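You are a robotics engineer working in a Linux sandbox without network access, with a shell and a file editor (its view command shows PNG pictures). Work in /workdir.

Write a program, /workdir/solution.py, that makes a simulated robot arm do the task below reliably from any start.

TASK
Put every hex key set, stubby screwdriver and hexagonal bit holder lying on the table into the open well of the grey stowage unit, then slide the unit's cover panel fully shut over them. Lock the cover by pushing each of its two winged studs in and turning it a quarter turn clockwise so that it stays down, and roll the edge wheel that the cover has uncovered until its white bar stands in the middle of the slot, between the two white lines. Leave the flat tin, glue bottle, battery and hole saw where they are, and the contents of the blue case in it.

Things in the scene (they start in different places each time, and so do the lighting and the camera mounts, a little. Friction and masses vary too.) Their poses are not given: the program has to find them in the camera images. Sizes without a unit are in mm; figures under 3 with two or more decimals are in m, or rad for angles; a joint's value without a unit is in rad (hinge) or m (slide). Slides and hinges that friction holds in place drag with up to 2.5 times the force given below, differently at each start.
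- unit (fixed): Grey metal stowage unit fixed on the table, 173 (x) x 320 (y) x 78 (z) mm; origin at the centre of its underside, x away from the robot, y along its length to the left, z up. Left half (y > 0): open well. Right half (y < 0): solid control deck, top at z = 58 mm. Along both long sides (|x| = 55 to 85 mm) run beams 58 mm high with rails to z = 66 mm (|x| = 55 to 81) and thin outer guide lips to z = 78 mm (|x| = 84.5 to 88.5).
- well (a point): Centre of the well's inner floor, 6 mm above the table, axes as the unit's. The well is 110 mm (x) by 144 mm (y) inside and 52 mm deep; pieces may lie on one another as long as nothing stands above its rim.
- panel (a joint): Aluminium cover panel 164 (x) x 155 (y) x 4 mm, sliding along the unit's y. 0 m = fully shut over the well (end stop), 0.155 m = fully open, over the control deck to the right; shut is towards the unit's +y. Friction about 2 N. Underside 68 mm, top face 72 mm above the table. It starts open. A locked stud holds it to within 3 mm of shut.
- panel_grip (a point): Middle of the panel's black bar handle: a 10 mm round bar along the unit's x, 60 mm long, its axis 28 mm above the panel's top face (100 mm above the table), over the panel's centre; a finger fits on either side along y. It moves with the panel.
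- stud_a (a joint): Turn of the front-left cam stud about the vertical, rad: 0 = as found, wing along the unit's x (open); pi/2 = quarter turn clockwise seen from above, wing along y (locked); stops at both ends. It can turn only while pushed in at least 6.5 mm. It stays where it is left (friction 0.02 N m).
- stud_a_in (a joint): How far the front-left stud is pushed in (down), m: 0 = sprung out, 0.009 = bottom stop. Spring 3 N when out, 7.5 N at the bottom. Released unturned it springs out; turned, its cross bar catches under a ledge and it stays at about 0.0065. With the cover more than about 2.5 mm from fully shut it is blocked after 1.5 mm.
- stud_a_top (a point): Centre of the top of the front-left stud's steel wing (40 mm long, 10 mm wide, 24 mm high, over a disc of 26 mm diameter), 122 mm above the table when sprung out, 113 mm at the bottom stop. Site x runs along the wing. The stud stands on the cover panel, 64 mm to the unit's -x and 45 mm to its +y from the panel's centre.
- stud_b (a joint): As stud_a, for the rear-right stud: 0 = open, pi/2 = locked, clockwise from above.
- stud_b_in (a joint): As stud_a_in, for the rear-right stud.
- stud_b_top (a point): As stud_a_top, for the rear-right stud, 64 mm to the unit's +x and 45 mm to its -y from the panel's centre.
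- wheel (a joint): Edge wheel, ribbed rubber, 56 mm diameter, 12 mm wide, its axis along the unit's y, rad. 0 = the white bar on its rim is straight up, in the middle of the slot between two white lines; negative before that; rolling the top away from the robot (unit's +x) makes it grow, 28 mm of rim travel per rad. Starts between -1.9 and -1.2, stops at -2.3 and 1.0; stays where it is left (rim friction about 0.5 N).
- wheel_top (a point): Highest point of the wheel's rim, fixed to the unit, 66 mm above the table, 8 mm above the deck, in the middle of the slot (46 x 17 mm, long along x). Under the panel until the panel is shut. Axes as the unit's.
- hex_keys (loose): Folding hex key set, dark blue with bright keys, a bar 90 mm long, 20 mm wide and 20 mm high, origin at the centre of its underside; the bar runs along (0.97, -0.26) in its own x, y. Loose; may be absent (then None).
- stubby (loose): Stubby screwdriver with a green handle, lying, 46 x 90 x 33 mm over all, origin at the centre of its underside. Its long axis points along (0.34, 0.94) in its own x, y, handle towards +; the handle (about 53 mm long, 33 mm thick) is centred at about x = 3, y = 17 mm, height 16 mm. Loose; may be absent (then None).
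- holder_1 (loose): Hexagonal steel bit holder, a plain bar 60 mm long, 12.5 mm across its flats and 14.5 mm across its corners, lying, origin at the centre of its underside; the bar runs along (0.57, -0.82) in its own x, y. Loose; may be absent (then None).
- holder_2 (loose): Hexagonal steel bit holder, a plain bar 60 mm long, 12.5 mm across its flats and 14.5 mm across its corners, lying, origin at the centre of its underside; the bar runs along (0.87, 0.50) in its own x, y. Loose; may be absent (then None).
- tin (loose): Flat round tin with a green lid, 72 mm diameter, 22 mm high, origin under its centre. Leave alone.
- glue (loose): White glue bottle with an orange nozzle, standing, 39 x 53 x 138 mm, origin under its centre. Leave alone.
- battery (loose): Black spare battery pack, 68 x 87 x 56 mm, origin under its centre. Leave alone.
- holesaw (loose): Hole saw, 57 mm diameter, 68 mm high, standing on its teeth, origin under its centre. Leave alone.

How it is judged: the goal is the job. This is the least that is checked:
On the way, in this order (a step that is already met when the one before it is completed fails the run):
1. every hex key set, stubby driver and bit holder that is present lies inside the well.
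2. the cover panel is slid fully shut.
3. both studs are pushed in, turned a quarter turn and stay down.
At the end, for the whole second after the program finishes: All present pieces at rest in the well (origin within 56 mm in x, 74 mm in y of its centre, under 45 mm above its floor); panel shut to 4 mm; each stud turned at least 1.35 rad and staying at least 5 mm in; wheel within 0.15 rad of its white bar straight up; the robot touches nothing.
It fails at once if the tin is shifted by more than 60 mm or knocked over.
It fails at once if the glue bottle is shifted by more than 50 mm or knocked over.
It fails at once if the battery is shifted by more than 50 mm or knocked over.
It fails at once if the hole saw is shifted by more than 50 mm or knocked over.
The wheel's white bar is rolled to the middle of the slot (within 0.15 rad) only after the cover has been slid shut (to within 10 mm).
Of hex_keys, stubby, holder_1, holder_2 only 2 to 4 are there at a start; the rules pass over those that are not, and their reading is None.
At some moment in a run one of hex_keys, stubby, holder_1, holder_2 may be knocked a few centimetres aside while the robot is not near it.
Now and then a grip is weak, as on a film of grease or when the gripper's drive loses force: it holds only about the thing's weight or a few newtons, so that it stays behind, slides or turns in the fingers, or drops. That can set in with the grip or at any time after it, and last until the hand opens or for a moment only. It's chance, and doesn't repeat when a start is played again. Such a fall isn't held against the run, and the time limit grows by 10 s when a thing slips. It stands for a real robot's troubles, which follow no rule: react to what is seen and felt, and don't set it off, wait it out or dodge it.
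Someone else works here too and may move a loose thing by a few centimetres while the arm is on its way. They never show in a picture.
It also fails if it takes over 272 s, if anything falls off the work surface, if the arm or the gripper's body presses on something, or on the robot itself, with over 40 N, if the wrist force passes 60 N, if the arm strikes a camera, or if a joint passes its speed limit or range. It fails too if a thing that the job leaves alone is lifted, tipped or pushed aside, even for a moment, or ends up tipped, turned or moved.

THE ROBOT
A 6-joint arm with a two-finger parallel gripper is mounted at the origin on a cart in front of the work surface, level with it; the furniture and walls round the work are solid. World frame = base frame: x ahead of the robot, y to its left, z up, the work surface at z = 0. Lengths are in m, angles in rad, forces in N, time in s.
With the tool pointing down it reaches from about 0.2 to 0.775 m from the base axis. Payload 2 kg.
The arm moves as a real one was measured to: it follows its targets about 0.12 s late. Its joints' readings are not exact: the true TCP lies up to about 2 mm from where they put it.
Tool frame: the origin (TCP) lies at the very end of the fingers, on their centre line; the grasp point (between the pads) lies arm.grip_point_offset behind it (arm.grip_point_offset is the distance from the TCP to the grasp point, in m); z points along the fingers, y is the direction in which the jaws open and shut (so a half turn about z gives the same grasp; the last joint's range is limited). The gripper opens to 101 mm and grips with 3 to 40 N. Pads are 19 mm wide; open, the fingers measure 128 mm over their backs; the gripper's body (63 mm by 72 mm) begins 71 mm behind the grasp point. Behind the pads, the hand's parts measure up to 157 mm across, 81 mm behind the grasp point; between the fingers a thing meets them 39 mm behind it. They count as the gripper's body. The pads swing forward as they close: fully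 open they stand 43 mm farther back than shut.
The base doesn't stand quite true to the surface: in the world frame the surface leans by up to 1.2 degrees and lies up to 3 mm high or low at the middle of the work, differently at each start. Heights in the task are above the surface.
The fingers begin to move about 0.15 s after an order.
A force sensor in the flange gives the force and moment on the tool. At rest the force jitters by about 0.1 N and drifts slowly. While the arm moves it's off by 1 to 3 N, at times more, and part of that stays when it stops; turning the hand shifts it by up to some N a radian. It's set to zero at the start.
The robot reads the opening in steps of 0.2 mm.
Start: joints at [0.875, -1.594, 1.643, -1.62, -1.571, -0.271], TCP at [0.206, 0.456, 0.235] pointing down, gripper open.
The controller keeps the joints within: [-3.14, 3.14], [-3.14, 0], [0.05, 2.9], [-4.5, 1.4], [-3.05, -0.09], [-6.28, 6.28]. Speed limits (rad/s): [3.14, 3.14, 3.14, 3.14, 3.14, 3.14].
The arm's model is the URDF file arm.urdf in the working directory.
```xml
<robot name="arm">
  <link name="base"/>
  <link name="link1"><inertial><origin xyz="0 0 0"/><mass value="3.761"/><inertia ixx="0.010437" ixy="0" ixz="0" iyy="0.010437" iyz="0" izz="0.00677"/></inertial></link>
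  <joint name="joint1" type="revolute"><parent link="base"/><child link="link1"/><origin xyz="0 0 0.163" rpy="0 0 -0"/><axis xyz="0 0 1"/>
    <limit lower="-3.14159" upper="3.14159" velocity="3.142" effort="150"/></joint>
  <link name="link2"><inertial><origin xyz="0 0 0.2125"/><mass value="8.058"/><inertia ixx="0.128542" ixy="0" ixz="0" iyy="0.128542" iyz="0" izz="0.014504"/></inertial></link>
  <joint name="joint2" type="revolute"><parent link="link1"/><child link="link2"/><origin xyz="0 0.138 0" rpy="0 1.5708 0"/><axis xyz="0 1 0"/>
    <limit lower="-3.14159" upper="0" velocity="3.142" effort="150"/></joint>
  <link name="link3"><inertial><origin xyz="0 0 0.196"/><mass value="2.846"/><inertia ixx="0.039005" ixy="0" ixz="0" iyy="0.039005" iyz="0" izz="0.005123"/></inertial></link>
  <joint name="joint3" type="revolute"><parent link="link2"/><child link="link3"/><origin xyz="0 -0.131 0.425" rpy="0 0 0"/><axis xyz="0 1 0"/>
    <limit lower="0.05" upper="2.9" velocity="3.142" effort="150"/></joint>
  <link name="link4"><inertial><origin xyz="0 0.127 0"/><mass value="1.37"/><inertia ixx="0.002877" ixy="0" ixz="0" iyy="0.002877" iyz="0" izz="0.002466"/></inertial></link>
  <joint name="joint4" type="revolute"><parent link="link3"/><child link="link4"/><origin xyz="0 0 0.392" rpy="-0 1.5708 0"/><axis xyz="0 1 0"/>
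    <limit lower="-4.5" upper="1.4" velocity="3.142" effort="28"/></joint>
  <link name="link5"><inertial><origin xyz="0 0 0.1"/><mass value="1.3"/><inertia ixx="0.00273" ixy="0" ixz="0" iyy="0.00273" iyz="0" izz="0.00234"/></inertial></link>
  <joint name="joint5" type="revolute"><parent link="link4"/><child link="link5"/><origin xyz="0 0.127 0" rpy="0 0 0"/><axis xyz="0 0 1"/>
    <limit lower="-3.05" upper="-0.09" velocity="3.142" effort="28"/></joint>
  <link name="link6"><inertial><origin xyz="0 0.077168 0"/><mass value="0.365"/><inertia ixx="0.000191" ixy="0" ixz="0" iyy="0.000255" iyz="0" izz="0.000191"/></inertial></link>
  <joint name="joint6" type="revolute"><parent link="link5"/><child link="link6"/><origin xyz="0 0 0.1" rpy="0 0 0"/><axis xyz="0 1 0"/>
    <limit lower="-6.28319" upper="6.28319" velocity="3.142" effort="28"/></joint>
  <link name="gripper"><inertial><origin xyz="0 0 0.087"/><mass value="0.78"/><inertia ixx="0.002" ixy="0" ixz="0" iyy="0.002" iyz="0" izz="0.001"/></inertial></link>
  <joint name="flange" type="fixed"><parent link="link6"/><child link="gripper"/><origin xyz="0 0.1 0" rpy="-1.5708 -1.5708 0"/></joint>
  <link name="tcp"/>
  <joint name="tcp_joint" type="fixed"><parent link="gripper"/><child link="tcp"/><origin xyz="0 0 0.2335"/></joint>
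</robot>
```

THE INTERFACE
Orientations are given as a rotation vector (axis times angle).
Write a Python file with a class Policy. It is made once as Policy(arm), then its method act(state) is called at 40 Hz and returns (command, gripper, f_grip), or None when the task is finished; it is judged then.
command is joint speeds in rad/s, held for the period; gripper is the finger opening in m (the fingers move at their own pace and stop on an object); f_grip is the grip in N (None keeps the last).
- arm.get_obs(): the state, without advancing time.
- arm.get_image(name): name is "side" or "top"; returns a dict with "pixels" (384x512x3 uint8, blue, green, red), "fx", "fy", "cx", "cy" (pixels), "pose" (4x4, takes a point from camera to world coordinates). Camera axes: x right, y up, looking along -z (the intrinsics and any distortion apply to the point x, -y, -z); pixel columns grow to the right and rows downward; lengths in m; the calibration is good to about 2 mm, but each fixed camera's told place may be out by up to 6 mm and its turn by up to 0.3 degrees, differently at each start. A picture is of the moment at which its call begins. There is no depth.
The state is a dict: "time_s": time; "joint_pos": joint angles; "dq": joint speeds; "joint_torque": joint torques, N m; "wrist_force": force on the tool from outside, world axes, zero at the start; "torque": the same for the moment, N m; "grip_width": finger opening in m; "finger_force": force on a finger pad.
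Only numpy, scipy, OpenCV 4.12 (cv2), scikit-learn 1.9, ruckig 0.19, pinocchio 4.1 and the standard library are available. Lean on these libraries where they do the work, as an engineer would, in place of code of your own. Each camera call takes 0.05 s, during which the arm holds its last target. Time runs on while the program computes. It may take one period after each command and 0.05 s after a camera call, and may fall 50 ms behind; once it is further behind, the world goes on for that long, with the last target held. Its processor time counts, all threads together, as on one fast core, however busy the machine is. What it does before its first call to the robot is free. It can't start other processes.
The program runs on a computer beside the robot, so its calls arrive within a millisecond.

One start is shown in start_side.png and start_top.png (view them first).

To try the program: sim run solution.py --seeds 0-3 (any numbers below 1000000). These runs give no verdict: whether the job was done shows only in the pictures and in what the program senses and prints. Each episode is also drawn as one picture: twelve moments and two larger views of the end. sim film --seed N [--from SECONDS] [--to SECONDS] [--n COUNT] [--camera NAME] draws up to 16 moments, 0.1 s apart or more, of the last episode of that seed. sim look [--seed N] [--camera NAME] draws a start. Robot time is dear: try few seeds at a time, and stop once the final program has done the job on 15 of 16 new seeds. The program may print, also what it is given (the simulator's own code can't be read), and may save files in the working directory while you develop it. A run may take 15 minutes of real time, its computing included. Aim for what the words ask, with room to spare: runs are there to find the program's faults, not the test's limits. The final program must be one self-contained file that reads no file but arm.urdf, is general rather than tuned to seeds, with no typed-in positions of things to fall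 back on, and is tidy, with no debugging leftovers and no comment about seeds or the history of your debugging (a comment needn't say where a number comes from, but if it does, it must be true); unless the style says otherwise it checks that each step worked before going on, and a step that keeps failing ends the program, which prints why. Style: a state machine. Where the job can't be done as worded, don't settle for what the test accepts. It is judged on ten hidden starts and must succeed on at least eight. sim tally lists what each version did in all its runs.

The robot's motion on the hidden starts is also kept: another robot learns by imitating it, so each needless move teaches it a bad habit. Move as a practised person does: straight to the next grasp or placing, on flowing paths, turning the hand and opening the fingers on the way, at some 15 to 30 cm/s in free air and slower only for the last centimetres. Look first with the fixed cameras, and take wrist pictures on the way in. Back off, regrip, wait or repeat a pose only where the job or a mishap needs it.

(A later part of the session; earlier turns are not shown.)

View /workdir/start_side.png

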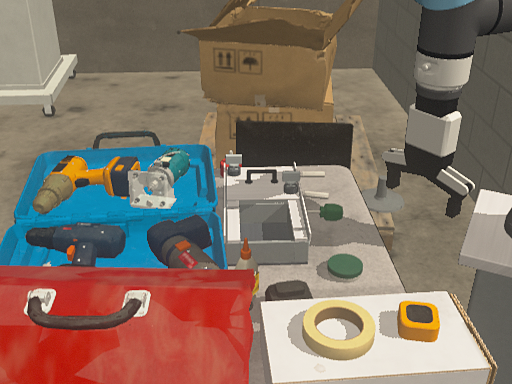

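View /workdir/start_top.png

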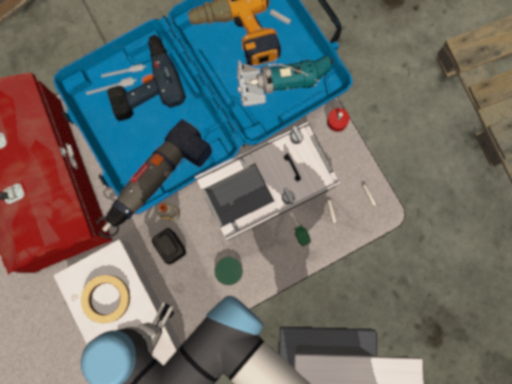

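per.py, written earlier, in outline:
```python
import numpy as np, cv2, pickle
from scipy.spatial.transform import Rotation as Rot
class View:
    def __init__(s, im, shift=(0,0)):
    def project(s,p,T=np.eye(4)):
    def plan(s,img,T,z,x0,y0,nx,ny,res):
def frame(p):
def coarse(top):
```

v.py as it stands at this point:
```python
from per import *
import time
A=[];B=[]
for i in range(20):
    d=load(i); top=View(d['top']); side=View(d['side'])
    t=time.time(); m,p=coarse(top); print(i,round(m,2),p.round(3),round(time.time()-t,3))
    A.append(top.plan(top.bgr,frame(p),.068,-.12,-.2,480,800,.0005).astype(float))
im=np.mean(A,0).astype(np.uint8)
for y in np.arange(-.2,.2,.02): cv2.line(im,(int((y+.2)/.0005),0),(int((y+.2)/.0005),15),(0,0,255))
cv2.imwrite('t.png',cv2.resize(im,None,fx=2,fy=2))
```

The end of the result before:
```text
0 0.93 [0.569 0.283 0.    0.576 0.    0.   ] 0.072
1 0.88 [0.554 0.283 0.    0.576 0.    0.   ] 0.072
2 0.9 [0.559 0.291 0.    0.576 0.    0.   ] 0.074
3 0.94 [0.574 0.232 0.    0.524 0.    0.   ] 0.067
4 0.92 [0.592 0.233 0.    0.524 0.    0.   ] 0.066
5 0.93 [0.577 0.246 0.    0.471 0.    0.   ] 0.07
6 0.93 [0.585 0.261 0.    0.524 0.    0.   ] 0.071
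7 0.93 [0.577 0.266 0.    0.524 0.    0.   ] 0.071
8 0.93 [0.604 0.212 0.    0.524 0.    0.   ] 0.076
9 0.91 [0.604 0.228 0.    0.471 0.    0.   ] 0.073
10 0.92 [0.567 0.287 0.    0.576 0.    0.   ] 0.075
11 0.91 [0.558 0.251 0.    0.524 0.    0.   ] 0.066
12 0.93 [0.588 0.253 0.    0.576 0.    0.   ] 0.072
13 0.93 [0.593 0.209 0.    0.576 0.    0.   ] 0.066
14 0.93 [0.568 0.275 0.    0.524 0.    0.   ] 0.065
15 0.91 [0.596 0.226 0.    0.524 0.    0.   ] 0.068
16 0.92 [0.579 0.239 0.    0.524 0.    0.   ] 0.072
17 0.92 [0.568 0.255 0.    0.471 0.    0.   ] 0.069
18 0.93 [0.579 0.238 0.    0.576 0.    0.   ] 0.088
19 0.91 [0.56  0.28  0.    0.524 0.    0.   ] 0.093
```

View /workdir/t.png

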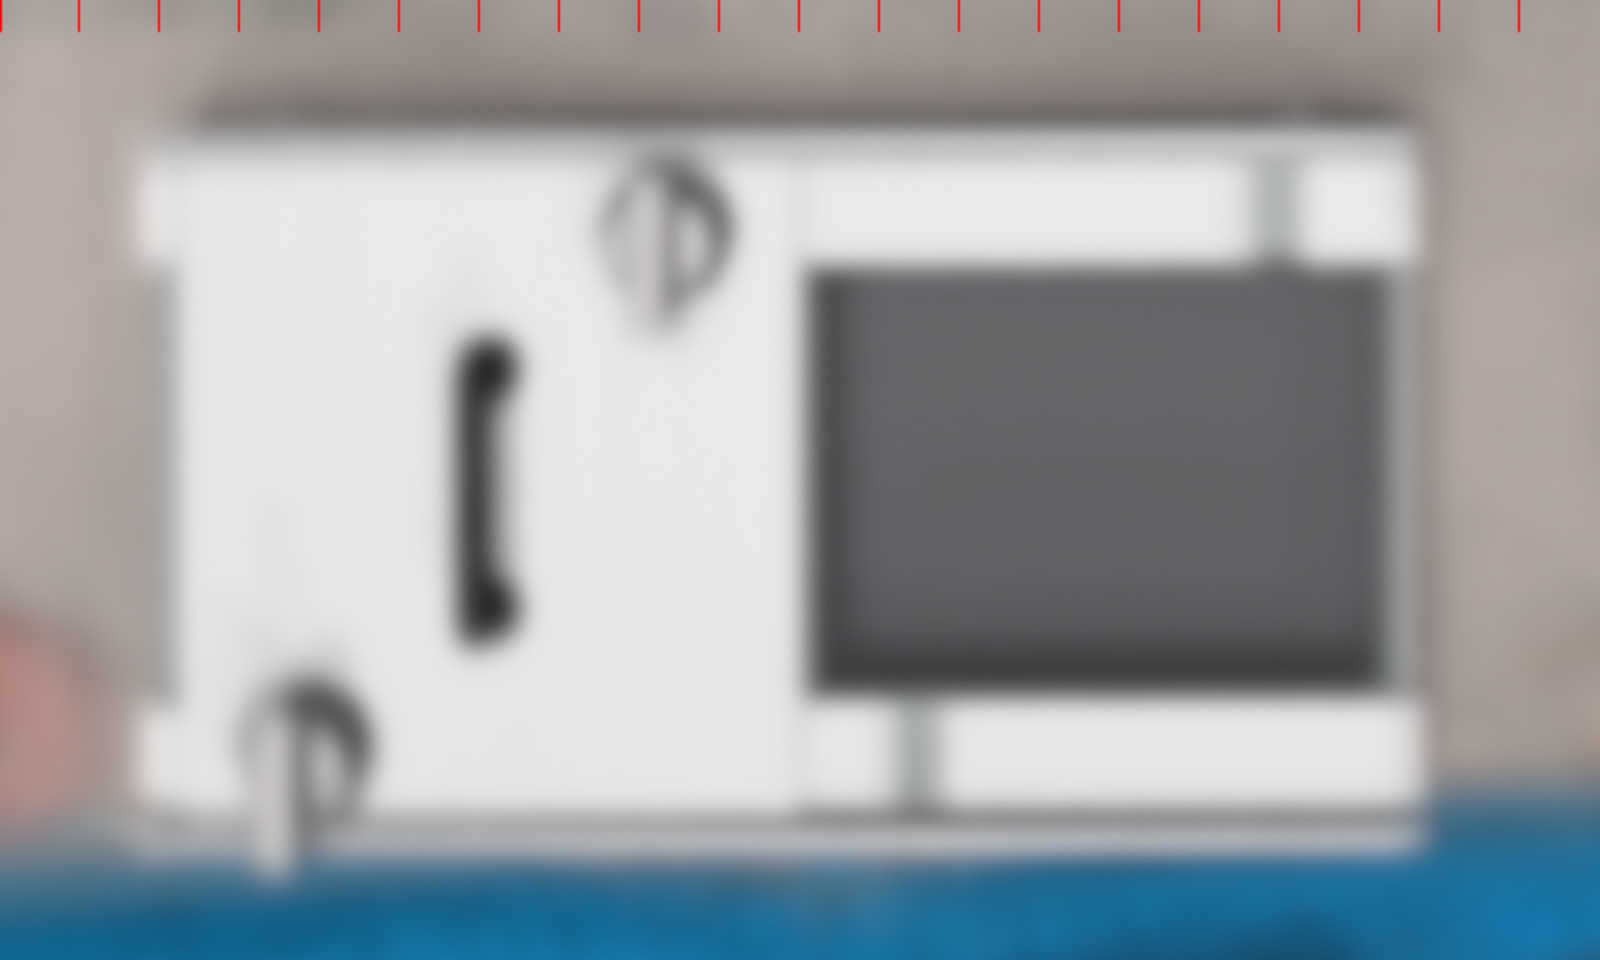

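```bash
cd /workdir; cat >> per.py <<'E'
from scipy.ndimage import map_coordinates, gaussian_filter1d
from scipy.optimize import least_squares
# a, b (mm), bright-side direction or None for a dark line, on panel, cameras
def edges():
    E=[]
    def add(name,a,b,bright,panel=False,cams='ts'):
        a=np.array(a)/1e3;b=np.array(b)/1e3
        n=max(1,int(round(np.linalg.norm(b-a)/.018)))
        for k in range(n): E.append((name,a+(b-a)*k/n,a+(b-a)*(k+1)/n,bright,panel,cams))
    add('rail-',(-55,14,66),(-55,114,66),(-1,0,0)); add('rail-',(-55,135,66),(-55,150,66),(-1,0,0))
    add('rail+',(55,46,66),(55,150,66),(1,0,0)); add('rail+',(55,12,66),(55,26,66),(1,0,0))
    add('front',(-48,77.5,69),(48,77.5,69),(0,-1,0),True)
    add('rear',(-45,-77.5,72),(30,-77.5,72),(0,1,0),True,'t')
    add('notchA',(-78,125,66),(-59,125,66),None); add('notchB',(59,35,66),(78,35,66),None)
    add('bar',(-18,0,100),(18,0,100),None,True)
    add('post-',(-30,0,79),(-30,0,94),None,True,'s'); add('post+',(30,0,79),(30,0,94),None,True,'s')
    add('end-',(-78,160,66),(-59,160,66),(0,-1,0));add('end+',(59,160,66),(78,160,66),(0,-1,0))
    add('lip+',(88.5,-90,78),(88.5,150,78),(-1,0,0))
    add('lip-',(-88.5,-150,75),(-88.5,150,75),(1,0,0),False,'t')
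    return E
ED=edges()
def measure(view,key,T,py,shift,reach):
    out=[]
    s=np.arange(-reach-3,reach+3.01,.25)
    for name,a,b,br,pn,cams in ED:
        if key not in cams: continue
        o=np.array([0,py*pn,0]); ua,ub=view.project(np.array([a+o,b+o]),T)+shift
        d=(ub-ua)/np.linalg.norm(ub-ua); n=np.array([-d[1],d[0]])
        if br is not None and n@(view.project(a+o+1e-3*np.array(br),T)+shift-ua)<0: n=-n
        uv=(ua+np.linspace(0,1,8)[:,None]*(ub-ua))[:,None]+s[None,:,None]*n
        prof=map_coordinates(view.grey,[uv[...,1],uv[...,0]],order=1,mode='nearest').mean(0)
        r=gaussian_filter1d(prof,2.5,order=1)*4 if br is not None else gaussian_filter1d(prof,5,order=2)*32
        r=r[12:-12]; k=int(np.argmax(r))
        if k in(0,len(r)-1) or r[k]<6: continue
        off=s[12+k]+.125*(r[k-1]-r[k+1])/(r[k-1]-2*r[k]+r[k+1])
        out.append((name,(a+b)/2,pn,n,n@((ua+ub)/2)+off))
    return out
def fine(top,side,p0,dbg=False):
    x=np.r_[p0,-.07,0,0,0,0]; x[:3]+=frame(p0)[:3,1]*-.005
    prior=np.r_[x[:2],0,x[3],0,0,-.072,0,0,0,0]; sig=np.array([1,1,.003,1,.01,.01,.005,1.4,1.4,1.4,1.4])
    views={'t':(top,slice(7,9)),'s':(side,slice(9,11))}
    for reach in({'t':3},{'t':1.5,'s':5},{'t':1.5,'s':2.5},{'t':1.5,'s':1.5}):
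        ms={k:measure(views[k][0],k,frame(x),x[6],x[views[k][1]],r) for k,r in reach.items()}
        arr={k:[np.array([m[j] for m in M]) for j in range(1,5)] for k,M in ms.items()}
        def res(x):
            T=frame(x);R=[]
            for k,(P,pn,n,c) in arr.items():
                v,sl=views[k]
                R.append(((v.project(P+np.outer(pn,[0,x[6],0]),T)+x[sl])*n).sum(1)-c)
            return np.concatenate(R)
        def f(x):
            r=res(x)/.4
            return np.r_[np.sign(r)*np.sqrt(2*np.log1p(r*r/2)),(x-prior)/sig]
        x=least_squares(f,x,x_scale=np.array([.002]*3+[.01]*3+[.002,1,1,1,1]),method='lm',xtol=1e-4,ftol=1e-4).x
    return x,[k+':'+m[0] for k in ms for m in ms[k]],res(x)
E
cat > v.py <<'E'
from per import *
import time,collections
np.set_printoptions(precision=2,suppress=True,linewidth=150)
R=collections.defaultdict(list);X=[];ims=[]
for i in range(20):
    d=load(i); top=View(d['top']); side=View(d['side'])
    m,p=coarse(top); t=time.time(); x,names,r=fine(top,side,p)
    y=np.r_[x[:3]*1e3,np.degrees(x[3:6]),x[6]*1e3,x[7:]];X.append(y)
    print(i,y,len(r),round(np.median(abs(r)),2),round(time.time()-t,2))
    for n,v in zip(names,r):R[n].append(v)
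    pickle.dump(x,open(f'data/x{i}.pkl','wb'))
print(np.mean(X,0),np.std(X,0))
for n,v in R.items():print(n,len(v),np.round([np.median(v),np.std(v)],2))
E
python3 v.py
```

```text
0 [570.64 277.89   7.6   32.22  -1.78  -0.15 -74.12  -1.62  -0.55  -1.31   0.72] 90 0.36 0.11
1 [558.72 273.19   4.3   32.5   -0.2    0.23 -71.16  -1.47   0.24  -0.27  -0.24] 98 0.21 0.11
2 [562.19 287.42  -1.67  32.65  -0.73   0.64 -70.4    0.53   0.39  -1.42   2.11] 85 0.11 0.12
3 [576.05 227.35   3.63  28.52  -1.07  -1.11 -72.23  -0.18  -0.04  -0.87   0.75] 99 0.22 0.1
4 [597.55 226.63   2.72  29.73  -0.06   0.18 -68.58  -0.03   0.65  -2.01   1.14] 99 0.22 0.12
5 [579.59 239.99   1.05  28.13  -0.45   0.1  -70.58  -0.64  -0.24  -1.2    0.6 ] 97 0.15 0.09
6 [585.35 259.91   6.84  29.84  -0.07  -0.41 -72.19   1.45  -0.33  -0.57   0.85] 99 0.21 0.11
7 [579.44 265.5    5.69  30.37  -0.79  -0.22 -72.69   0.39  -0.49  -1.01   0.99] 99 0.2 0.1
8 [602.61 206.29   6.58  30.57  -0.12  -0.22 -69.79  -0.96  -0.88  -0.29  -0.1 ] 98 0.21 0.1
9 [608.78 220.41   2.94  27.93  -1.23  -0.54 -68.35  -1.15  -0.56  -0.89   1.17] 89 0.34 0.11
10 [570.9  279.23   3.41  32.56   0.02   0.3  -66.79   1.02  -0.56  -1.48   1.92] 99 0.16 0.1
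11 [563.14 248.4    4.39  30.44  -0.3   -0.47 -71.13   0.48   0.32  -1.1   -0.34] 73 0.21 0.1
12 [591.5  250.01   3.93  33.5   -0.62  -0.81 -69.75   0.12  -0.62  -1.68   0.13] 99 0.22 0.1
13 [590.96 204.77   5.37  34.     0.09   0.24 -69.82  -0.39  -2.48   0.18   1.51] 99 0.21 0.1
14 [573.25 268.27   3.    29.33  -0.77  -0.79 -71.32  -1.22   0.93  -1.5    0.56] 99 0.25 0.11
15 [600.4  217.62  -0.29  29.92  -0.68  -0.04 -68.81  -0.81  -0.91   0.17   1.8 ] 98 0.14 0.1
16 [582.66 236.     4.65  30.64  -0.09  -0.67 -74.49   0.22   1.27  -1.71  -0.5 ] 98 0.2 0.11
17 [572.38 245.81   4.72  27.54  -0.46   0.16 -69.1   -1.53   0.35  -0.93  -1.23] 99 0.24 0.1
18 [583.93 232.07   2.44  34.    -1.03  -0.43 -69.99  -0.36  -0.97  -0.62   0.75] 99 0.2 0.11
19 [572.3  267.19   2.44  31.27  -1.08  -0.17 -64.77  -1.41   0.56  -0.85   0.42] 99 0.19 0.1
[581.12 246.7    3.69  30.78  -0.57  -0.21 -70.3   -0.38  -0.2   -0.97   0.65] [13.68 24.39  2.24  1.95  0.48  0.43  2.26  0.87  0.82  0.59  0.84]
t:rail- 140 [0.3  0.17]
t:rail+ 140 [0.73 0.22]
t:front 100 [0.11 0.23]
t:rear 80 [0.09 0.15]
t:notchA 20 [-0.14  0.3 ]
t:notchB 20 [-0.21  0.25]
t:bar 40 [0.01 0.23]
t:end- 20 [-0.08  0.15]
t:end+ 20 [0.04 0.2 ]
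t:lip+ 239 [0.54 0.22]
t:lip- 340 [0.2  0.09]
s:rail- 133 [0.12 0.17]
s:rail+ 129 [0.12 0.2 ]
s:bar 40 [0.53 0.3 ]
s:post- 19 [0.14 0.36]
s:post+ 19 [0.22 0.25]
s:end+ 18 [0.26 0.34]
s:lip+ 253 [-0.02  0.14]
s:front 90 [-0.26  0.14]
s:notchA 18 [-0.05  0.15]
s:notchB 19 [0.42 0.32]
s:end- 18 [0.03 0.14]
```

```bash
cd /workdir; cat > exp1_body.py <<'E'
import pinocchio as pin
DT=.025
class Policy:
    def __init__(s,arm):
        s.arm=arm; s.m=pin.buildModelFromUrdf('arm.urdf'); s.d=s.m.createData(); s.f=s.m.getFrameId('tcp')
        s.g=s.run(); s.log=[]; s.ims=[]; s.w=.101; s.fg=20; s.tag=''
    def fk(s,q):
        pin.framesForwardKinematics(s.m,s.d,q); return s.d.oMf[s.f].homogeneous.copy()
    def pose(s,q):
        M=np.linalg.inv(s.T)@s.fk(q); return np.r_[M[:3,3],np.arctan2(-M[0,1]*s.sg,M[1,1]*s.sg)]
    def ik(s,p):
        c,n=np.cos(p[3])*s.sg,np.sin(p[3])*s.sg
        M=np.eye(4); M[:3,:3]=[[-c,-n,0],[-n,c,0],[0,0,-1]]; M[:3,3]=p[:3]; M=s.T@M
        q=s.q.copy()
        for _ in range(3):
            C=s.fk(q); J=pin.computeFrameJacobian(s.m,s.d,q,s.f,pin.LOCAL_WORLD_ALIGNED)
            q+=np.linalg.solve(J,np.r_[M[:3,3]-C[:3,3],pin.log3(M[:3,:3]@C[:3,:3].T)])
        return q
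    def act(s,st):
        s.st=st
        try: next(s.g)
        except StopIteration:
            pickle.dump((s.log,s.ims,s.x),open('data/exp1.pkl','wb')); return None
        q=s.ik(s.p); v=(q-s.q)/DT; s.q=q
        s.log.append((s.tag,st['time_s'],s.p.copy(),s.pose(st['joint_pos']),s.F(),st['grip_width'],st['finger_force'],s.w,st['torque']))
        return v,s.w,s.fg
    def F(s): return s.T[:3,:3].T@s.st['wrist_force']
    def go(s,p,T):
        a=s.p.copy(); n=int(T/DT)
        for k in range(1,n+1):
            u=k/n; s.p=a+(np.array(p)-a)*(10*u**3-15*u**4+6*u**5); yield
    def wait(s,T):
        for k in range(int(T/DT)): yield
    def pic(s,n='ts'):
        s.ims.append((s.tag,s.st,s.arm.get_image('top'),s.arm.get_image('side')))
    def push(s,d,v,f,L):
        F0=s.F(); d=np.array(d+[0])
        for k in range(int(L/v/DT)):
            if -(s.F()-F0)@d[:3]>f: break
            s.p=s.p+d*v*DT; yield
    def run(s):
        top,side=View(s.arm.get_image('top')),View(s.arm.get_image('side'))
        s.x=fine(top,side,coarse(top)[1])[0]; s.T=frame([s.x[0],s.x[1],0,s.x[3],0,0]); s.q=np.array(s.st['joint_pos'])
        s.sg=np.sign((np.linalg.inv(s.T)@s.fk(s.q))[1,1]); s.p=s.pose(s.q); print(s.p,s.sg)
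        s.tag='move'; yield from s.go([-.16,0,.07,0],1.8)if 0 else s.go([-.18,0,.15,0],1.8)
        yield from s.go([-.18,0,.07,-np.pi/2],1.2)
        for w in(.101,.06,.04,.02,0):
            s.tag=f'w{w}'; s.w=w; yield from s.wait(.7); s.pic()
        s.tag='t0'; yield from s.go([-.18,0,.012,0],1.2); yield from s.wait(.2)
        yield from s.push([0,0,-1],.01,4,.025); yield from s.wait(.5); s.pic()
        yield from s.go(s.p+[0,0,.004,0],.3)
        for w in(.03,.05):
            s.tag=f't{w}'; s.w=w; yield from s.wait(.6)
            yield from s.push([0,0,-1],.015,3,.025); yield from s.wait(.4)
            yield from s.go(s.p+[0,0,.003,0],.3)
        s.tag='mv'; s.w=.035
        yield from s.go([-.18,0,.15,0],.8); yield from s.go([0,-.07,.14,0],1.); yield from s.go([0,-.07,.085,0],.6)
        s.tag='grip'; s.w=0; s.fg=10; yield from s.wait(.8)
        s.tag='slide'; yield from s.go([0,.065,.085,0],1.2); yield from s.push([0,1,0],.015,8,.03); yield from s.wait(.4)
        s.tag='rel'; s.w=.03; yield from s.wait(.6); yield from s.go(s.p+[0,0,.06,0],.6)
        yield from s.go([-.064,.125,.145,0],.8); yield from s.wait(.2); s.pic()
        s.tag='stud'; s.w=.024; yield from s.go([-.064,.125,.108,0],.6)
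        s.w=0; s.fg=10; yield from s.wait(.8); s.pic()
        s.tag='spush'; yield from s.push([0,0,-1],.012,14,.03); yield from s.wait(.4); s.pic()
        s.w=.024;yield from s.wait(.4); yield from s.go(s.p+[0,0,.06,0],.6); yield from s.wait(.2)
E
cat per.py exp1_body.py > exp1.py; sim run exp1.py --seeds 19; ls pics
```

```text
seed 19: ran (27.87 s, 0.05 s of it while the program computed)
  peaks (forces smoothed over 0.04 s; joint_speed as a share of its limit): {'wrist_N': 57.56, 'joint_speed': 0.77}; upsets: ['holder_2 knocked at 15.6 s']
  printed:
    [-0.21525233  0.35114332  0.23498873  0.600223  ] -1.0
seed 19 drawn, picture: /workdir/pics/film_23_19.png
1 run
film_23_19.png
look_1.png
```

View /workdir/pics/film_23_19.png

```bash
cd /workdir; cat > v.py <<'E'
from per import *
np.set_printoptions(precision=1,suppress=True,linewidth=170)
log,ims,x=pickle.load(open('data/exp1.pkl','rb'))
last=None
for i,(tag,t,p,m,F,w,ff,wc,tq) in enumerate(log):
    show = (tag=='move' and i%12==0) or (tag[0]=='t' and (F[2]>1.5 or log[min(i+4,len(log)-1)][4][2]>1.5) and i%2==0) or (tag in('w0.06','grip') and i%2==0) or (tag in('slide','spush','stud') and i%4==0)
    if show: print(tag,round(t,3),p[:3]*1e3,m[:3]*1e3,F,round(w*1e3,1),round(ff,1))
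E
python3 v.py
```

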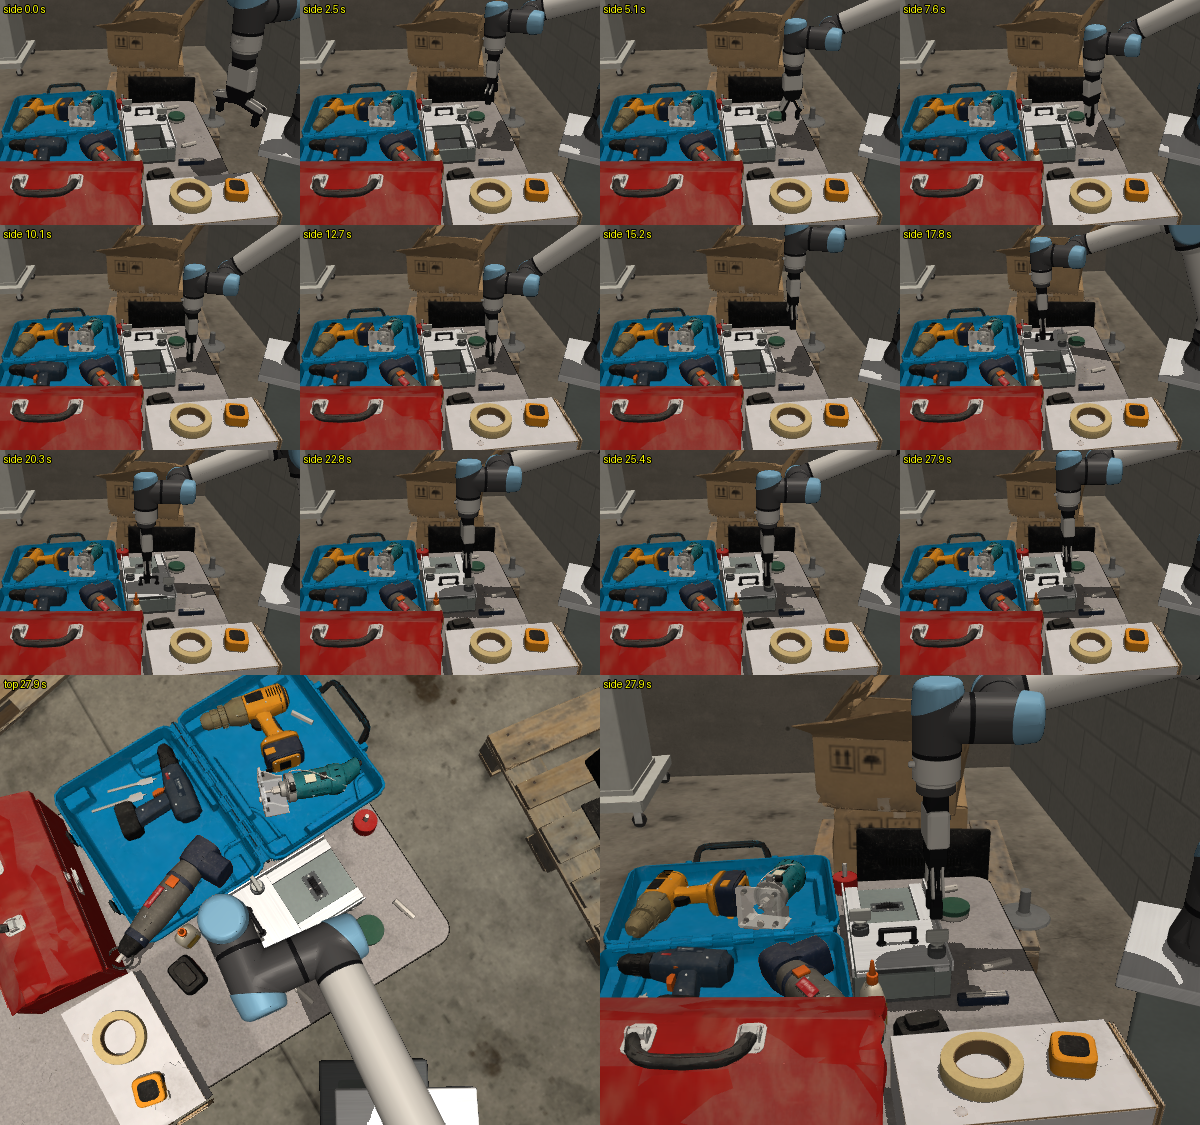

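```text
move 0.0 [-215.3  351.1  235. ] [-215.3  351.1  235. ] [0. 0. 0.] 100.8 0.0
move 0.45 [-213.7  335.7  231.2] [-214.8  346.7  233.9] [ 0.7  0.2 -0.7] 100.8 0.0
move 0.75 [-207.1  270.1  215.4] [-210.4  304.6  223.8] [ 1.2  1.1 -0.5] 100.8 0.0
move 1.05 [-196.7  166.4  190.3] [-200.9  214.4  202. ] [ 0.8 -0.7 -1.7] 100.8 0.0
move 1.35 [-186.7   66.6  166.1] [-190.3  108.2  176.2] [ 1.3 -0.5 -2.7] 100.8 0.0
move 1.65 [-181.     9.8  152.4] [-182.8   29.6  157.1] [-0.7 -1.2 -0.4] 100.8 0.0
move 1.95 [-180.    0.  150.] [-180.2    1.4  150.3] [ 0.9 -0.4  0.4] 100.8 0.0
move 2.25 [-180.     0.   139.3] [-180.    -0.   146.8] [ 0.2 -0.2  0.8] 100.8 0.0
move 2.55 [-180.     0.   105.2] [-179.9   -0.1  121.8] [-1.4 -1.2 -1.3] 100.8 0.0
move 2.85 [-180.     0.    75.5] [-180.     0.    86.4] [-0.  -2.5 -0.8] 100.8 0.0
w0.06 3.8 [-180.    0.   70.] [-180.   -0.   70.] [-0.9 -1.5 -0.4] 100.8 0.0
w0.06 3.95 [-180.    0.   70.] [-180.   -0.   70.] [-0.6 -1.6 -0.2] 100.8 0.0
w0.06 4.0 [-180.    0.   70.] [-180.   -0.   70.] [-0.5 -1.6 -0.3] 100.8 0.0
w0.06 4.05 [-180.    0.   70.] [-180.   -0.   70.] [-0.5 -1.5 -0.2] 100.8 0.0
w0.06 4.1 [-180.    0.   70.] [-180.   -0.   70.] [-0.8 -1.5 -0.1] 98.2 0.0
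w0.06 4.15 [-180.    0.   70.] [-180.   -0.   70.] [-0.7 -1.6 -0.1] 94.6 0.0
w0.06 4.2 [-180.    0.   70.] [-180.   -0.   70.] [-0.9 -1.3 -0. ] 90.2 0.0
w0.06 4.25 [-180.    0.   70.] [-180.   -0.   70.] [-0.9 -1.5  0.2] 84.8 0.0
w0.06 4.3 [-180.    0.   70.] [-180.   -0.   70.] [-0.9 -1.4 -0.2] 78.6 0.0
w0.06 4.35 [-180.    0.   70.] [-180.   -0.   70.] [-1.  -1.5  0.1] 71.8 0.0
w0.06 4.4 [-180.    0.   70.] [-180.   -0.   70.] [-0.8 -1.6 -0.2] 64.2 0.0
w0.06 4.45 [-180.    0.   70.] [-180.    0.   70.] [-1.1 -1.3 -0. ] 60.2 0.0
w0.06 4.5 [-180.    0.   70.] [-180.   -0.   70.] [-0.8 -1.5 -0.2] 60.0 0.0
w0.06 4.55 [-180.    0.   70.] [-180.   -0.   70.] [-0.8 -1.3  0.2] 60.0 0.0
t0 9.75 [-180.    0.   -2.] [-180.    -0.    -0.7] [-0.1 -0.6  0.1] -0.0 0.0
t0 9.8 [-180.     0.    -2.5] [-180.    -0.    -1.2] [ 0.3 -0.7  0.3] -0.0 0.0
t0 9.85 [-180.     0.    -2.8] [-180.    -0.    -1.6] [-5.1  1.5 14.9] 0.0 7.3
t0 9.9 [-180.     0.    -2.8] [-179.9   -0.1   -1.7] [-11.8   3.8  29.1] 0.0 14.6
t0 9.95 [-180.     0.    -2.8] [-179.9   -0.1   -1.7] [-14.4   4.3  33.7] 0.0 16.9
t0 10.0 [-180.     0.    -2.8] [-179.9   -0.1   -1.8] [-15.1   4.8  34.7] 0.0 17.4
t0 10.05 [-180.     0.    -2.8] [-179.9   -0.1   -1.7] [-15.3   4.4  34.9] 0.0 17.5
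t0 10.1 [-180.     0.    -2.8] [-179.9   -0.1   -1.8] [-15.5   4.8  35.1] 0.0 17.6
t0 10.15 [-180.     0.    -2.8] [-179.9   -0.1   -1.8] [-15.2   5.   34.9] 0.0 17.6
t0 10.2 [-180.     0.    -2.8] [-179.9   -0.1   -1.8] [-15.3   4.6  34.9] 0.0 17.6
t0 10.25 [-180.     0.    -2.8] [-179.9   -0.1   -1.7] [-15.5   5.1  35. ] 0.0 17.6
t0 10.3 [-180.     0.    -2.8] [-179.9   -0.1   -1.7] [-15.3   4.7  35.4] 0.0 17.6
t0 10.35 [-180.     0.    -2.7] [-179.9   -0.1   -1.7] [-15.3   4.9  35.2] 0.0 17.6
t0 10.5 [-180.     0.    -2.2] [-179.9   -0.1   -1.7] [-15.2   4.8  35. ] 0.0 17.5
t0 10.55 [-180.     0.    -1.1] [-179.9   -0.1   -1.7] [-13.5   3.9  29.7] 0.0 15.1
t0 10.6 [-180.     0.     0.2] [-180.    -0.    -1.6] [-6.3  2.  12.8] 0.0 6.6
t0.03 11.7 [-180.     0.    -5.1] [-180.    -0.    -3.1] [ 0.1 -0.5 -0.3] 30.0 0.0
t0.03 11.75 [-180.     0.    -5.9] [-180.     0.    -3.9] [ 0.5 -0.8 -0.1] 30.0 0.0
t0.03 11.8 [-180.     0.    -6.3] [-180.    -0.    -4.6] [-3.  -0.1 12.7] 30.0 6.6
t0.03 11.85 [-180.     0.    -6.3] [-179.9   -0.1   -4.9] [-15.6   4.5  38.3] 30.2 19.3
t0.03 11.9 [-180.     0.    -6.3] [-179.9   -0.1   -4.9] [-19.6   6.1  45.6] 30.2 22.9
t0.03 11.95 [-180.     0.    -6.3] [-179.9   -0.1   -4.9] [-21.1   6.   47.4] 30.2 23.8
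t0.03 12.0 [-180.     0.    -6.3] [-179.8   -0.1   -4.9] [-21.4   6.4  47.9] 30.2 24.0
t0.03 12.05 [-180.     0.    -6.3] [-179.8   -0.1   -4.9] [-21.    6.3  47.7] 30.2 24.0
t0.03 12.1 [-180.     0.    -6.3] [-179.8   -0.1   -4.9] [-21.4   6.3  48. ] 30.2 24.0
t0.03 12.15 [-180.     0.    -6.3] [-179.8   -0.1   -4.9] [-21.1   6.6  47.7] 30.2 24.0
t0.03 12.2 [-180.     0.    -6.2] [-179.8   -0.1   -4.9] [-21.5   6.3  48. ] 30.2 24.0
t0.03 12.25 [-180.     0.    -5.9] [-179.8   -0.1   -4.9] [-21.1   6.2  47.6] 30.2 23.9
t0.03 12.3 [-180.    0.   -5.] [-179.9   -0.1   -4.9] [-19.8   5.6  44. ] 30.2 22.0
t0.03 12.35 [-180.    0.   -4.] [-179.9   -0.1   -4.8] [-13.8   4.2  30.1] 30.2 15.1
t0.03 12.4 [-180.     0.    -3.4] [-179.9   -0.    -4.6] [-4.7  0.7  8.9] 30.0 4.6
t0.05 13.5 [-180.     0.   -10.4] [-180.    -0.    -8.4] [ 0.5 -0.7  0. ] 50.0 0.0
t0.05 13.55 [-180.     0.   -11.1] [-180.    -0.    -9.1] [-0.1 -0.7 -0.3] 50.0 0.1
t0.05 13.6 [-180.     0.   -11.1] [-179.9   -0.1   -9.6] [-14.3   3.9  32.7] 50.2 16.8
t0.05 13.65 [-180.     0.   -11.1] [-179.9   -0.1   -9.7] [-20.7   5.8  47. ] 50.2 23.8
t0.05 13.7 [-180.     0.   -11.1] [-179.9   -0.1   -9.7] [-22.8   6.4  50.7] 50.2 25.6
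t0.05 13.75 [-180.     0.   -11.1] [-179.8   -0.1   -9.7] [-23.7   6.6  51.4] 50.2 26.0
t0.05 13.8 [-180.     0.   -11.1] [-179.8   -0.1   -9.7] [-24.    6.8  51.4] 50.2 26.1
t0.05 13.85 [-180.     0.   -11.1] [-179.8   -0.1   -9.7] [-23.5   6.6  51.6] 50.2 26.1
t0.05 13.9 [-180.     0.   -11.1] [-179.8   -0.1   -9.7] [-24.    6.8  51.5] 50.2 26.1
t0.05 13.95 [-180.     0.   -11.1] [-179.8   -0.1   -9.7] [-23.7   7.   51.4] 50.2 26.1
t0.05 14.0 [-180.    0.  -11.] [-179.8   -0.1   -9.7] [-23.7   6.3  51.4] 50.2 26.1
t0.05 14.05 [-180.     0.   -10.4] [-179.8   -0.1   -9.7] [-23.6   6.6  50.4] 50.2 25.6
t0.05 14.1 [-180.     0.    -9.4] [-179.9   -0.1   -9.6] [-19.7   5.5  41.3] 50.2 21.1
t0.05 14.15 [-180.     0.    -8.5] [-179.9   -0.1   -9.5] [-11.1   2.1  22.7] 50.2 11.5
t0.05 14.2 [-180.     0.    -8.1] [-179.9   -0.1   -9.2] [-2.9  0.4  3.5] 50.0 2.0
grip 16.65 [  0. -70.  85.] [ -0.2 -69.9  87.6] [ 0.6 -0.5 -0.6] 35.0 0.0
grip 16.7 [  0. -70.  85.] [ -0.2 -69.9  86. ] [ 0.4 -0.4 -0.6] 35.0 0.0
grip 16.75 [  0. -70.  85.] [ -0.1 -70.   85.4] [ 0.1 -0.7 -0.1] 35.0 0.0
grip 16.8 [  0. -70.  85.] [ -0.1 -70.   85.1] [ 0.2 -0.1 -0.1] 33.0 0.0
grip 16.85 [  0. -70.  85.] [ -0. -70.  85.] [ 0.2 -0.5 -0.2] 26.8 0.0
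grip 16.9 [  0. -70.  85.] [ -0. -70.  85.] [ 0.1 -0.2  0.1] 20.4 0.0
grip 16.95 [  0. -70.  85.] [  0.  -69.7  85.1] [-1.4  5.2  5.3] 14.2 2.5
grip 17.0 [  0. -70.  85.] [  0.1 -69.5  85.3] [-1.8  3.6  6. ] 9.2 12.0
grip 17.05 [  0. -70.  85.] [  0.1 -69.5  85.3] [-1.1  3.2  4.5] 9.2 11.9
grip 17.1 [  0. -70.  85.] [  0.1 -69.5  85.3] [-1.2  3.   4.7] 9.2 11.9
grip 17.15 [  0. -70.  85.] [  0.1 -69.5  85.3] [-1.2  3.   4.6] 9.2 11.9
grip 17.2 [  0. -70.  85.] [  0.1 -69.5  85.3] [-0.8  3.   4.6] 9.2 11.9
grip 17.25 [  0. -70.  85.] [  0.1 -69.5  85.3] [-1.1  3.3  4.6] 9.2 11.9
grip 17.3 [  0. -70.  85.] [  0.1 -69.5  85.3] [-1.3  3.3  4.5] 9.2 11.9
grip 17.35 [  0. -70.  85.] [  0.1 -69.5  85.3] [-1.   3.1  4.4] 9.2 11.9
grip 17.4 [  0. -70.  85.] [  0.1 -69.5  85.3] [-1.2  3.2  4.5] 9.2 11.9
slide 17.45 [  0.  -69.9  85. ] [  0.1 -69.5  85.3] [-1.   3.1  4.6] 9.2 11.9
slide 17.55 [  0.  -67.7  85. ] [  0.1 -69.5  85.3] [-1.   2.   3.9] 9.2 11.9
slide 17.65 [  0.  -60.8  85. ] [  0.1 -68.8  85.4] [ 0.8 -6.8  0.6] 9.2 11.6
slide 17.75 [  0.  -48.4  85. ] [  0.1 -63.7  85.3] [ 0.2 -7.   1.9] 9.2 11.7
slide 17.85 [  0.  -31.1  85. ] [  0.1 -53.2  85.3] [-0.9 -7.4  0.3] 9.2 11.7
slide 17.95 [  0.  -10.6  85. ] [  0.1 -37.6  85.3] [-1.7 -8.3  2.8] 9.2 11.7
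slide 18.05 [ 0.  10.9 85. ] [  0.1 -18.3  85.4] [-0.2 -6.5  2.8] 9.2 11.8
slide 18.15 [ 0.  30.8 85. ] [ 0.2  2.7 85.4] [-1.  -7.1  3.2] 9.2 11.9
slide 18.25 [ 0. 47. 85.] [ 0.2 22.9 85.5] [-3.2 -6.2  4.2] 9.2 12.0
slide 18.35 [ 0. 58. 85.] [ 0.2 40.3 85.5] [-2.5 -6.   5.1] 9.2 12.0
slide 18.45 [ 0.  63.6 85. ] [ 0.2 53.1 85.6] [-1.1 -5.5  5. ] 9.2 12.0
slide 18.55 [ 0. 65. 85.] [ 0.2 60.6 85.6] [-2.  -5.2  5.8] 9.2 12.0
slide 18.65 [ 0.  66.1 85. ] [ 0.2 63.5 85.6] [-1.1 -6.1  5.5] 9.2 12.1
slide 18.75 [ 0.  67.6 85. ] [ 0.2 64.8 85.6] [-1.4 -5.7  5.7] 9.2 12.1
slide 18.85 [ 0.  69.1 85. ] [ 0.2 66.3 85.6] [-1.6 -5.7  6. ] 9.2 12.1
slide 18.95 [ 0.  70.6 85. ] [ 0.2 67.8 85.6] [-2.3 -5.5  6. ] 9.2 12.1
slide 19.05 [ 0.  72.1 85. ] [ 0.2 69.3 85.6] [-1.1 -5.8  5.8] 9.2 12.1
slide 19.15 [ 0.  73.6 85. ] [ 0.2 70.8 85.6] [-1.8 -6.4  5.9] 9.2 12.1
slide 19.25 [ 0.  75.1 85. ] [ 0.2 72.3 85.6] [-1.4 -5.8  5.8] 9.2 12.1
slide 19.35 [ 0.  76.6 85. ] [ 0.2 73.8 85.6] [-1.9 -5.5  6.6] 9.2 12.1
slide 19.45 [ 0.  78.1 85. ] [ 0.2 75.3 85.6] [-2.1 -5.2  6.5] 9.2 12.1
slide 19.55 [ 0.  79.6 85. ] [ 0.2 76.8 85.6] [-1.3 -5.9  6.4] 9.2 12.1
slide 19.65 [ 0.  81.1 85. ] [ 0.2 78.3 85.6] [-1.8 -5.7  6.5] 9.2 12.1
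slide 19.75 [ 0.  82.6 85. ] [ 0.2 79.8 85.6] [-2.  -8.8  6.6] 9.2 12.2
slide 19.85 [ 0.  83.4 85. ] [ 0.3 80.1 85.7] [ -1.9 -16.8   5.3] 9.2 12.3
slide 19.95 [ 0.  83.4 85. ] [ 0.3 80.3 85.7] [ -1.6 -20.2   5. ] 9.2 12.3
slide 20.05 [ 0.  83.4 85. ] [ 0.3 80.3 85.7] [ -1.6 -20.5   5.2] 9.2 12.4
slide 20.15 [ 0.  83.4 85. ] [ 0.3 80.3 85.7] [ -1.7 -20.7   5.1] 9.2 12.4
stud 22.55 [-64.  125.  143.5] [-64. 125. 145.] [ 0.6 -1.  -0.3] 30.0 0.0
stud 22.65 [-64.  125.  136.4] [-63.9 125.  143.9] [ 0.4 -0.5  0.4] 28.0 0.0
stud 22.75 [-64. 125. 125.] [-63.8 125.  138.6] [ 1.6 -0.6 -0.3] 24.0 0.0
stud 22.85 [-64.  125.  114.2] [-63.8 125.  128.7] [ 1.2 -0.4  1.3] 24.0 0.0
stud 22.95 [-64.  125.  108.7] [-64.  125.  117.9] [ 0.7 -1.   0.3] 24.0 0.0
stud 23.05 [-64. 125. 108.] [-64.2 125.  110.8] [ 0.1 -0.6 -0.7] 24.0 0.0
stud 23.15 [-64. 125. 108.] [-64.1 125.  108.4] [ 0.6 -0.6  0. ] 24.0 0.0
stud 23.25 [-64. 125. 108.] [-64.  125.  108.1] [ 0.3 -0.8 -0.1] 19.0 0.0
stud 23.35 [-64. 125. 108.] [-63.9 124.8 108.1] [-0.7 -2.4  2.5] 9.4 11.7
stud 23.45 [-64. 125. 108.] [-63.9 124.8 108.2] [-0.5 -2.4  2.2] 9.4 11.6
stud 23.55 [-64. 125. 108.] [-63.9 124.8 108.2] [-0.4 -2.6  2.3] 9.4 11.6
stud 23.65 [-64. 125. 108.] [-63.9 124.8 108.2] [-0.4 -2.4  2.1] 9.4 11.6
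stud 23.75 [-64. 125. 108.] [-63.9 124.8 108.2] [-0.4 -2.6  2.5] 9.4 11.6
spush 23.85 [-64.  125.  107.7] [-63.9 124.8 108.2] [-0.4 -2.2  2. ] 9.4 11.6
spush 24.05 [-64.  125.  106.5] [-63.9 124.7 108. ] [-0.4 -2.2  2.8] 9.4 11.7
spush 24.15 [-64.  125.  105.3] [-63.9 124.8 107.1] [-0.6 -2.5  2.6] 9.4 11.7
spush 24.25 [-64.  125.  104.1] [-63.9 124.8 105.9] [-0.7 -1.9  3.6] 9.4 11.8
spush 24.35 [-64.  125.  102.9] [-63.9 124.8 104.8] [-0.6 -2.4  3.6] 9.4 11.9
spush 24.45 [-64.  125.  101.7] [-63.9 124.8 103.6] [-1.  -2.2  4.5] 9.4 12.0
spush 24.55 [-64.  125.  100.5] [-63.8 124.8 102.5] [-0.9 -1.9  5. ] 9.4 12.0
spush 24.65 [-64.  125.   99.3] [-63.8 124.8 101.3] [-0.7 -1.9  5.5] 9.4 12.1
spush 24.75 [-64.  125.   98.1] [-63.8 124.8 100.2] [-1.6 -2.2  6. ] 9.4 12.2
spush 24.85 [-64.  125.   96.9] [-63.8 124.8  99. ] [-1.7 -1.9  7.2] 9.4 12.3
spush 24.95 [-64.  125.   96.6] [-63.4 124.7  98.5] [-4.9 -1.6 20.9] 9.4 14.1
spush 25.05 [-64.  125.   96.6] [-63.3 124.7  98.3] [-5.7 -1.2 23. ] 9.4 14.2
spush 25.15 [-64.  125.   96.6] [-63.2 124.7  98.3] [-6.1 -1.1 23.3] 9.4 14.2
spush 25.25 [-64.  125.   96.6] [-63.2 124.7  98.3] [-5.8 -1.3 23.3] 9.4 14.2
spush 25.45 [-64.  125.   96.6] [-63.2 124.7  98.3] [-6.  -1.3 23.2] 9.4 14.1
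spush 25.55 [-64.  125.   96.6] [-63.2 124.7  98.3] [-6.  -1.3 23.4] 9.4 14.1
spush 25.65 [-64.  125.   96.6] [-63.7 124.9  97.2] [ 0.5 -1.2  3.4] 20.8 1.7
spush 25.75 [-64.  125.   96.6] [-63.8 124.9  96.9] [ 0.6 -1.3  3.2] 24.0 1.6
spush 25.85 [-64.  125.   97.7] [-63.8 124.9  96.9] [ 0.5 -0.9  3.3] 24.0 1.6
spush 25.95 [-64.  125.  106.7] [-63.9 125.   97.8] [ 0.6 -0.2  2.1] 24.0 1.3
spush 26.05 [-64.  125.  124.2] [-64.3 125.  104.1] [ 1.1  0.3 -1.4] 24.0 0.0
spush 26.15 [-64.  125.  142.7] [-64.1 125.  118.6] [ 0.6  0.1 -2.7] 24.0 0.0
spush 26.25 [-64.  125.  154.2] [-63.8 125.  136.4] [-0.2 -0.6 -0.8] 24.0 0.0
spush 26.35 [-64.  125.  156.6] [-63.7 125.  150. ] [-0.3 -0.8  0.3] 24.0 0.0
spush 26.45 [-64.  125.  156.6] [-63.7 125.  155.5] [ 0.4 -1.2 -0.1] 24.0 0.0
spush 26.55 [-64.  125.  156.6] [-63.9 125.  156.4] [ 0.4 -0.5  0. ] 24.0 0.0
```

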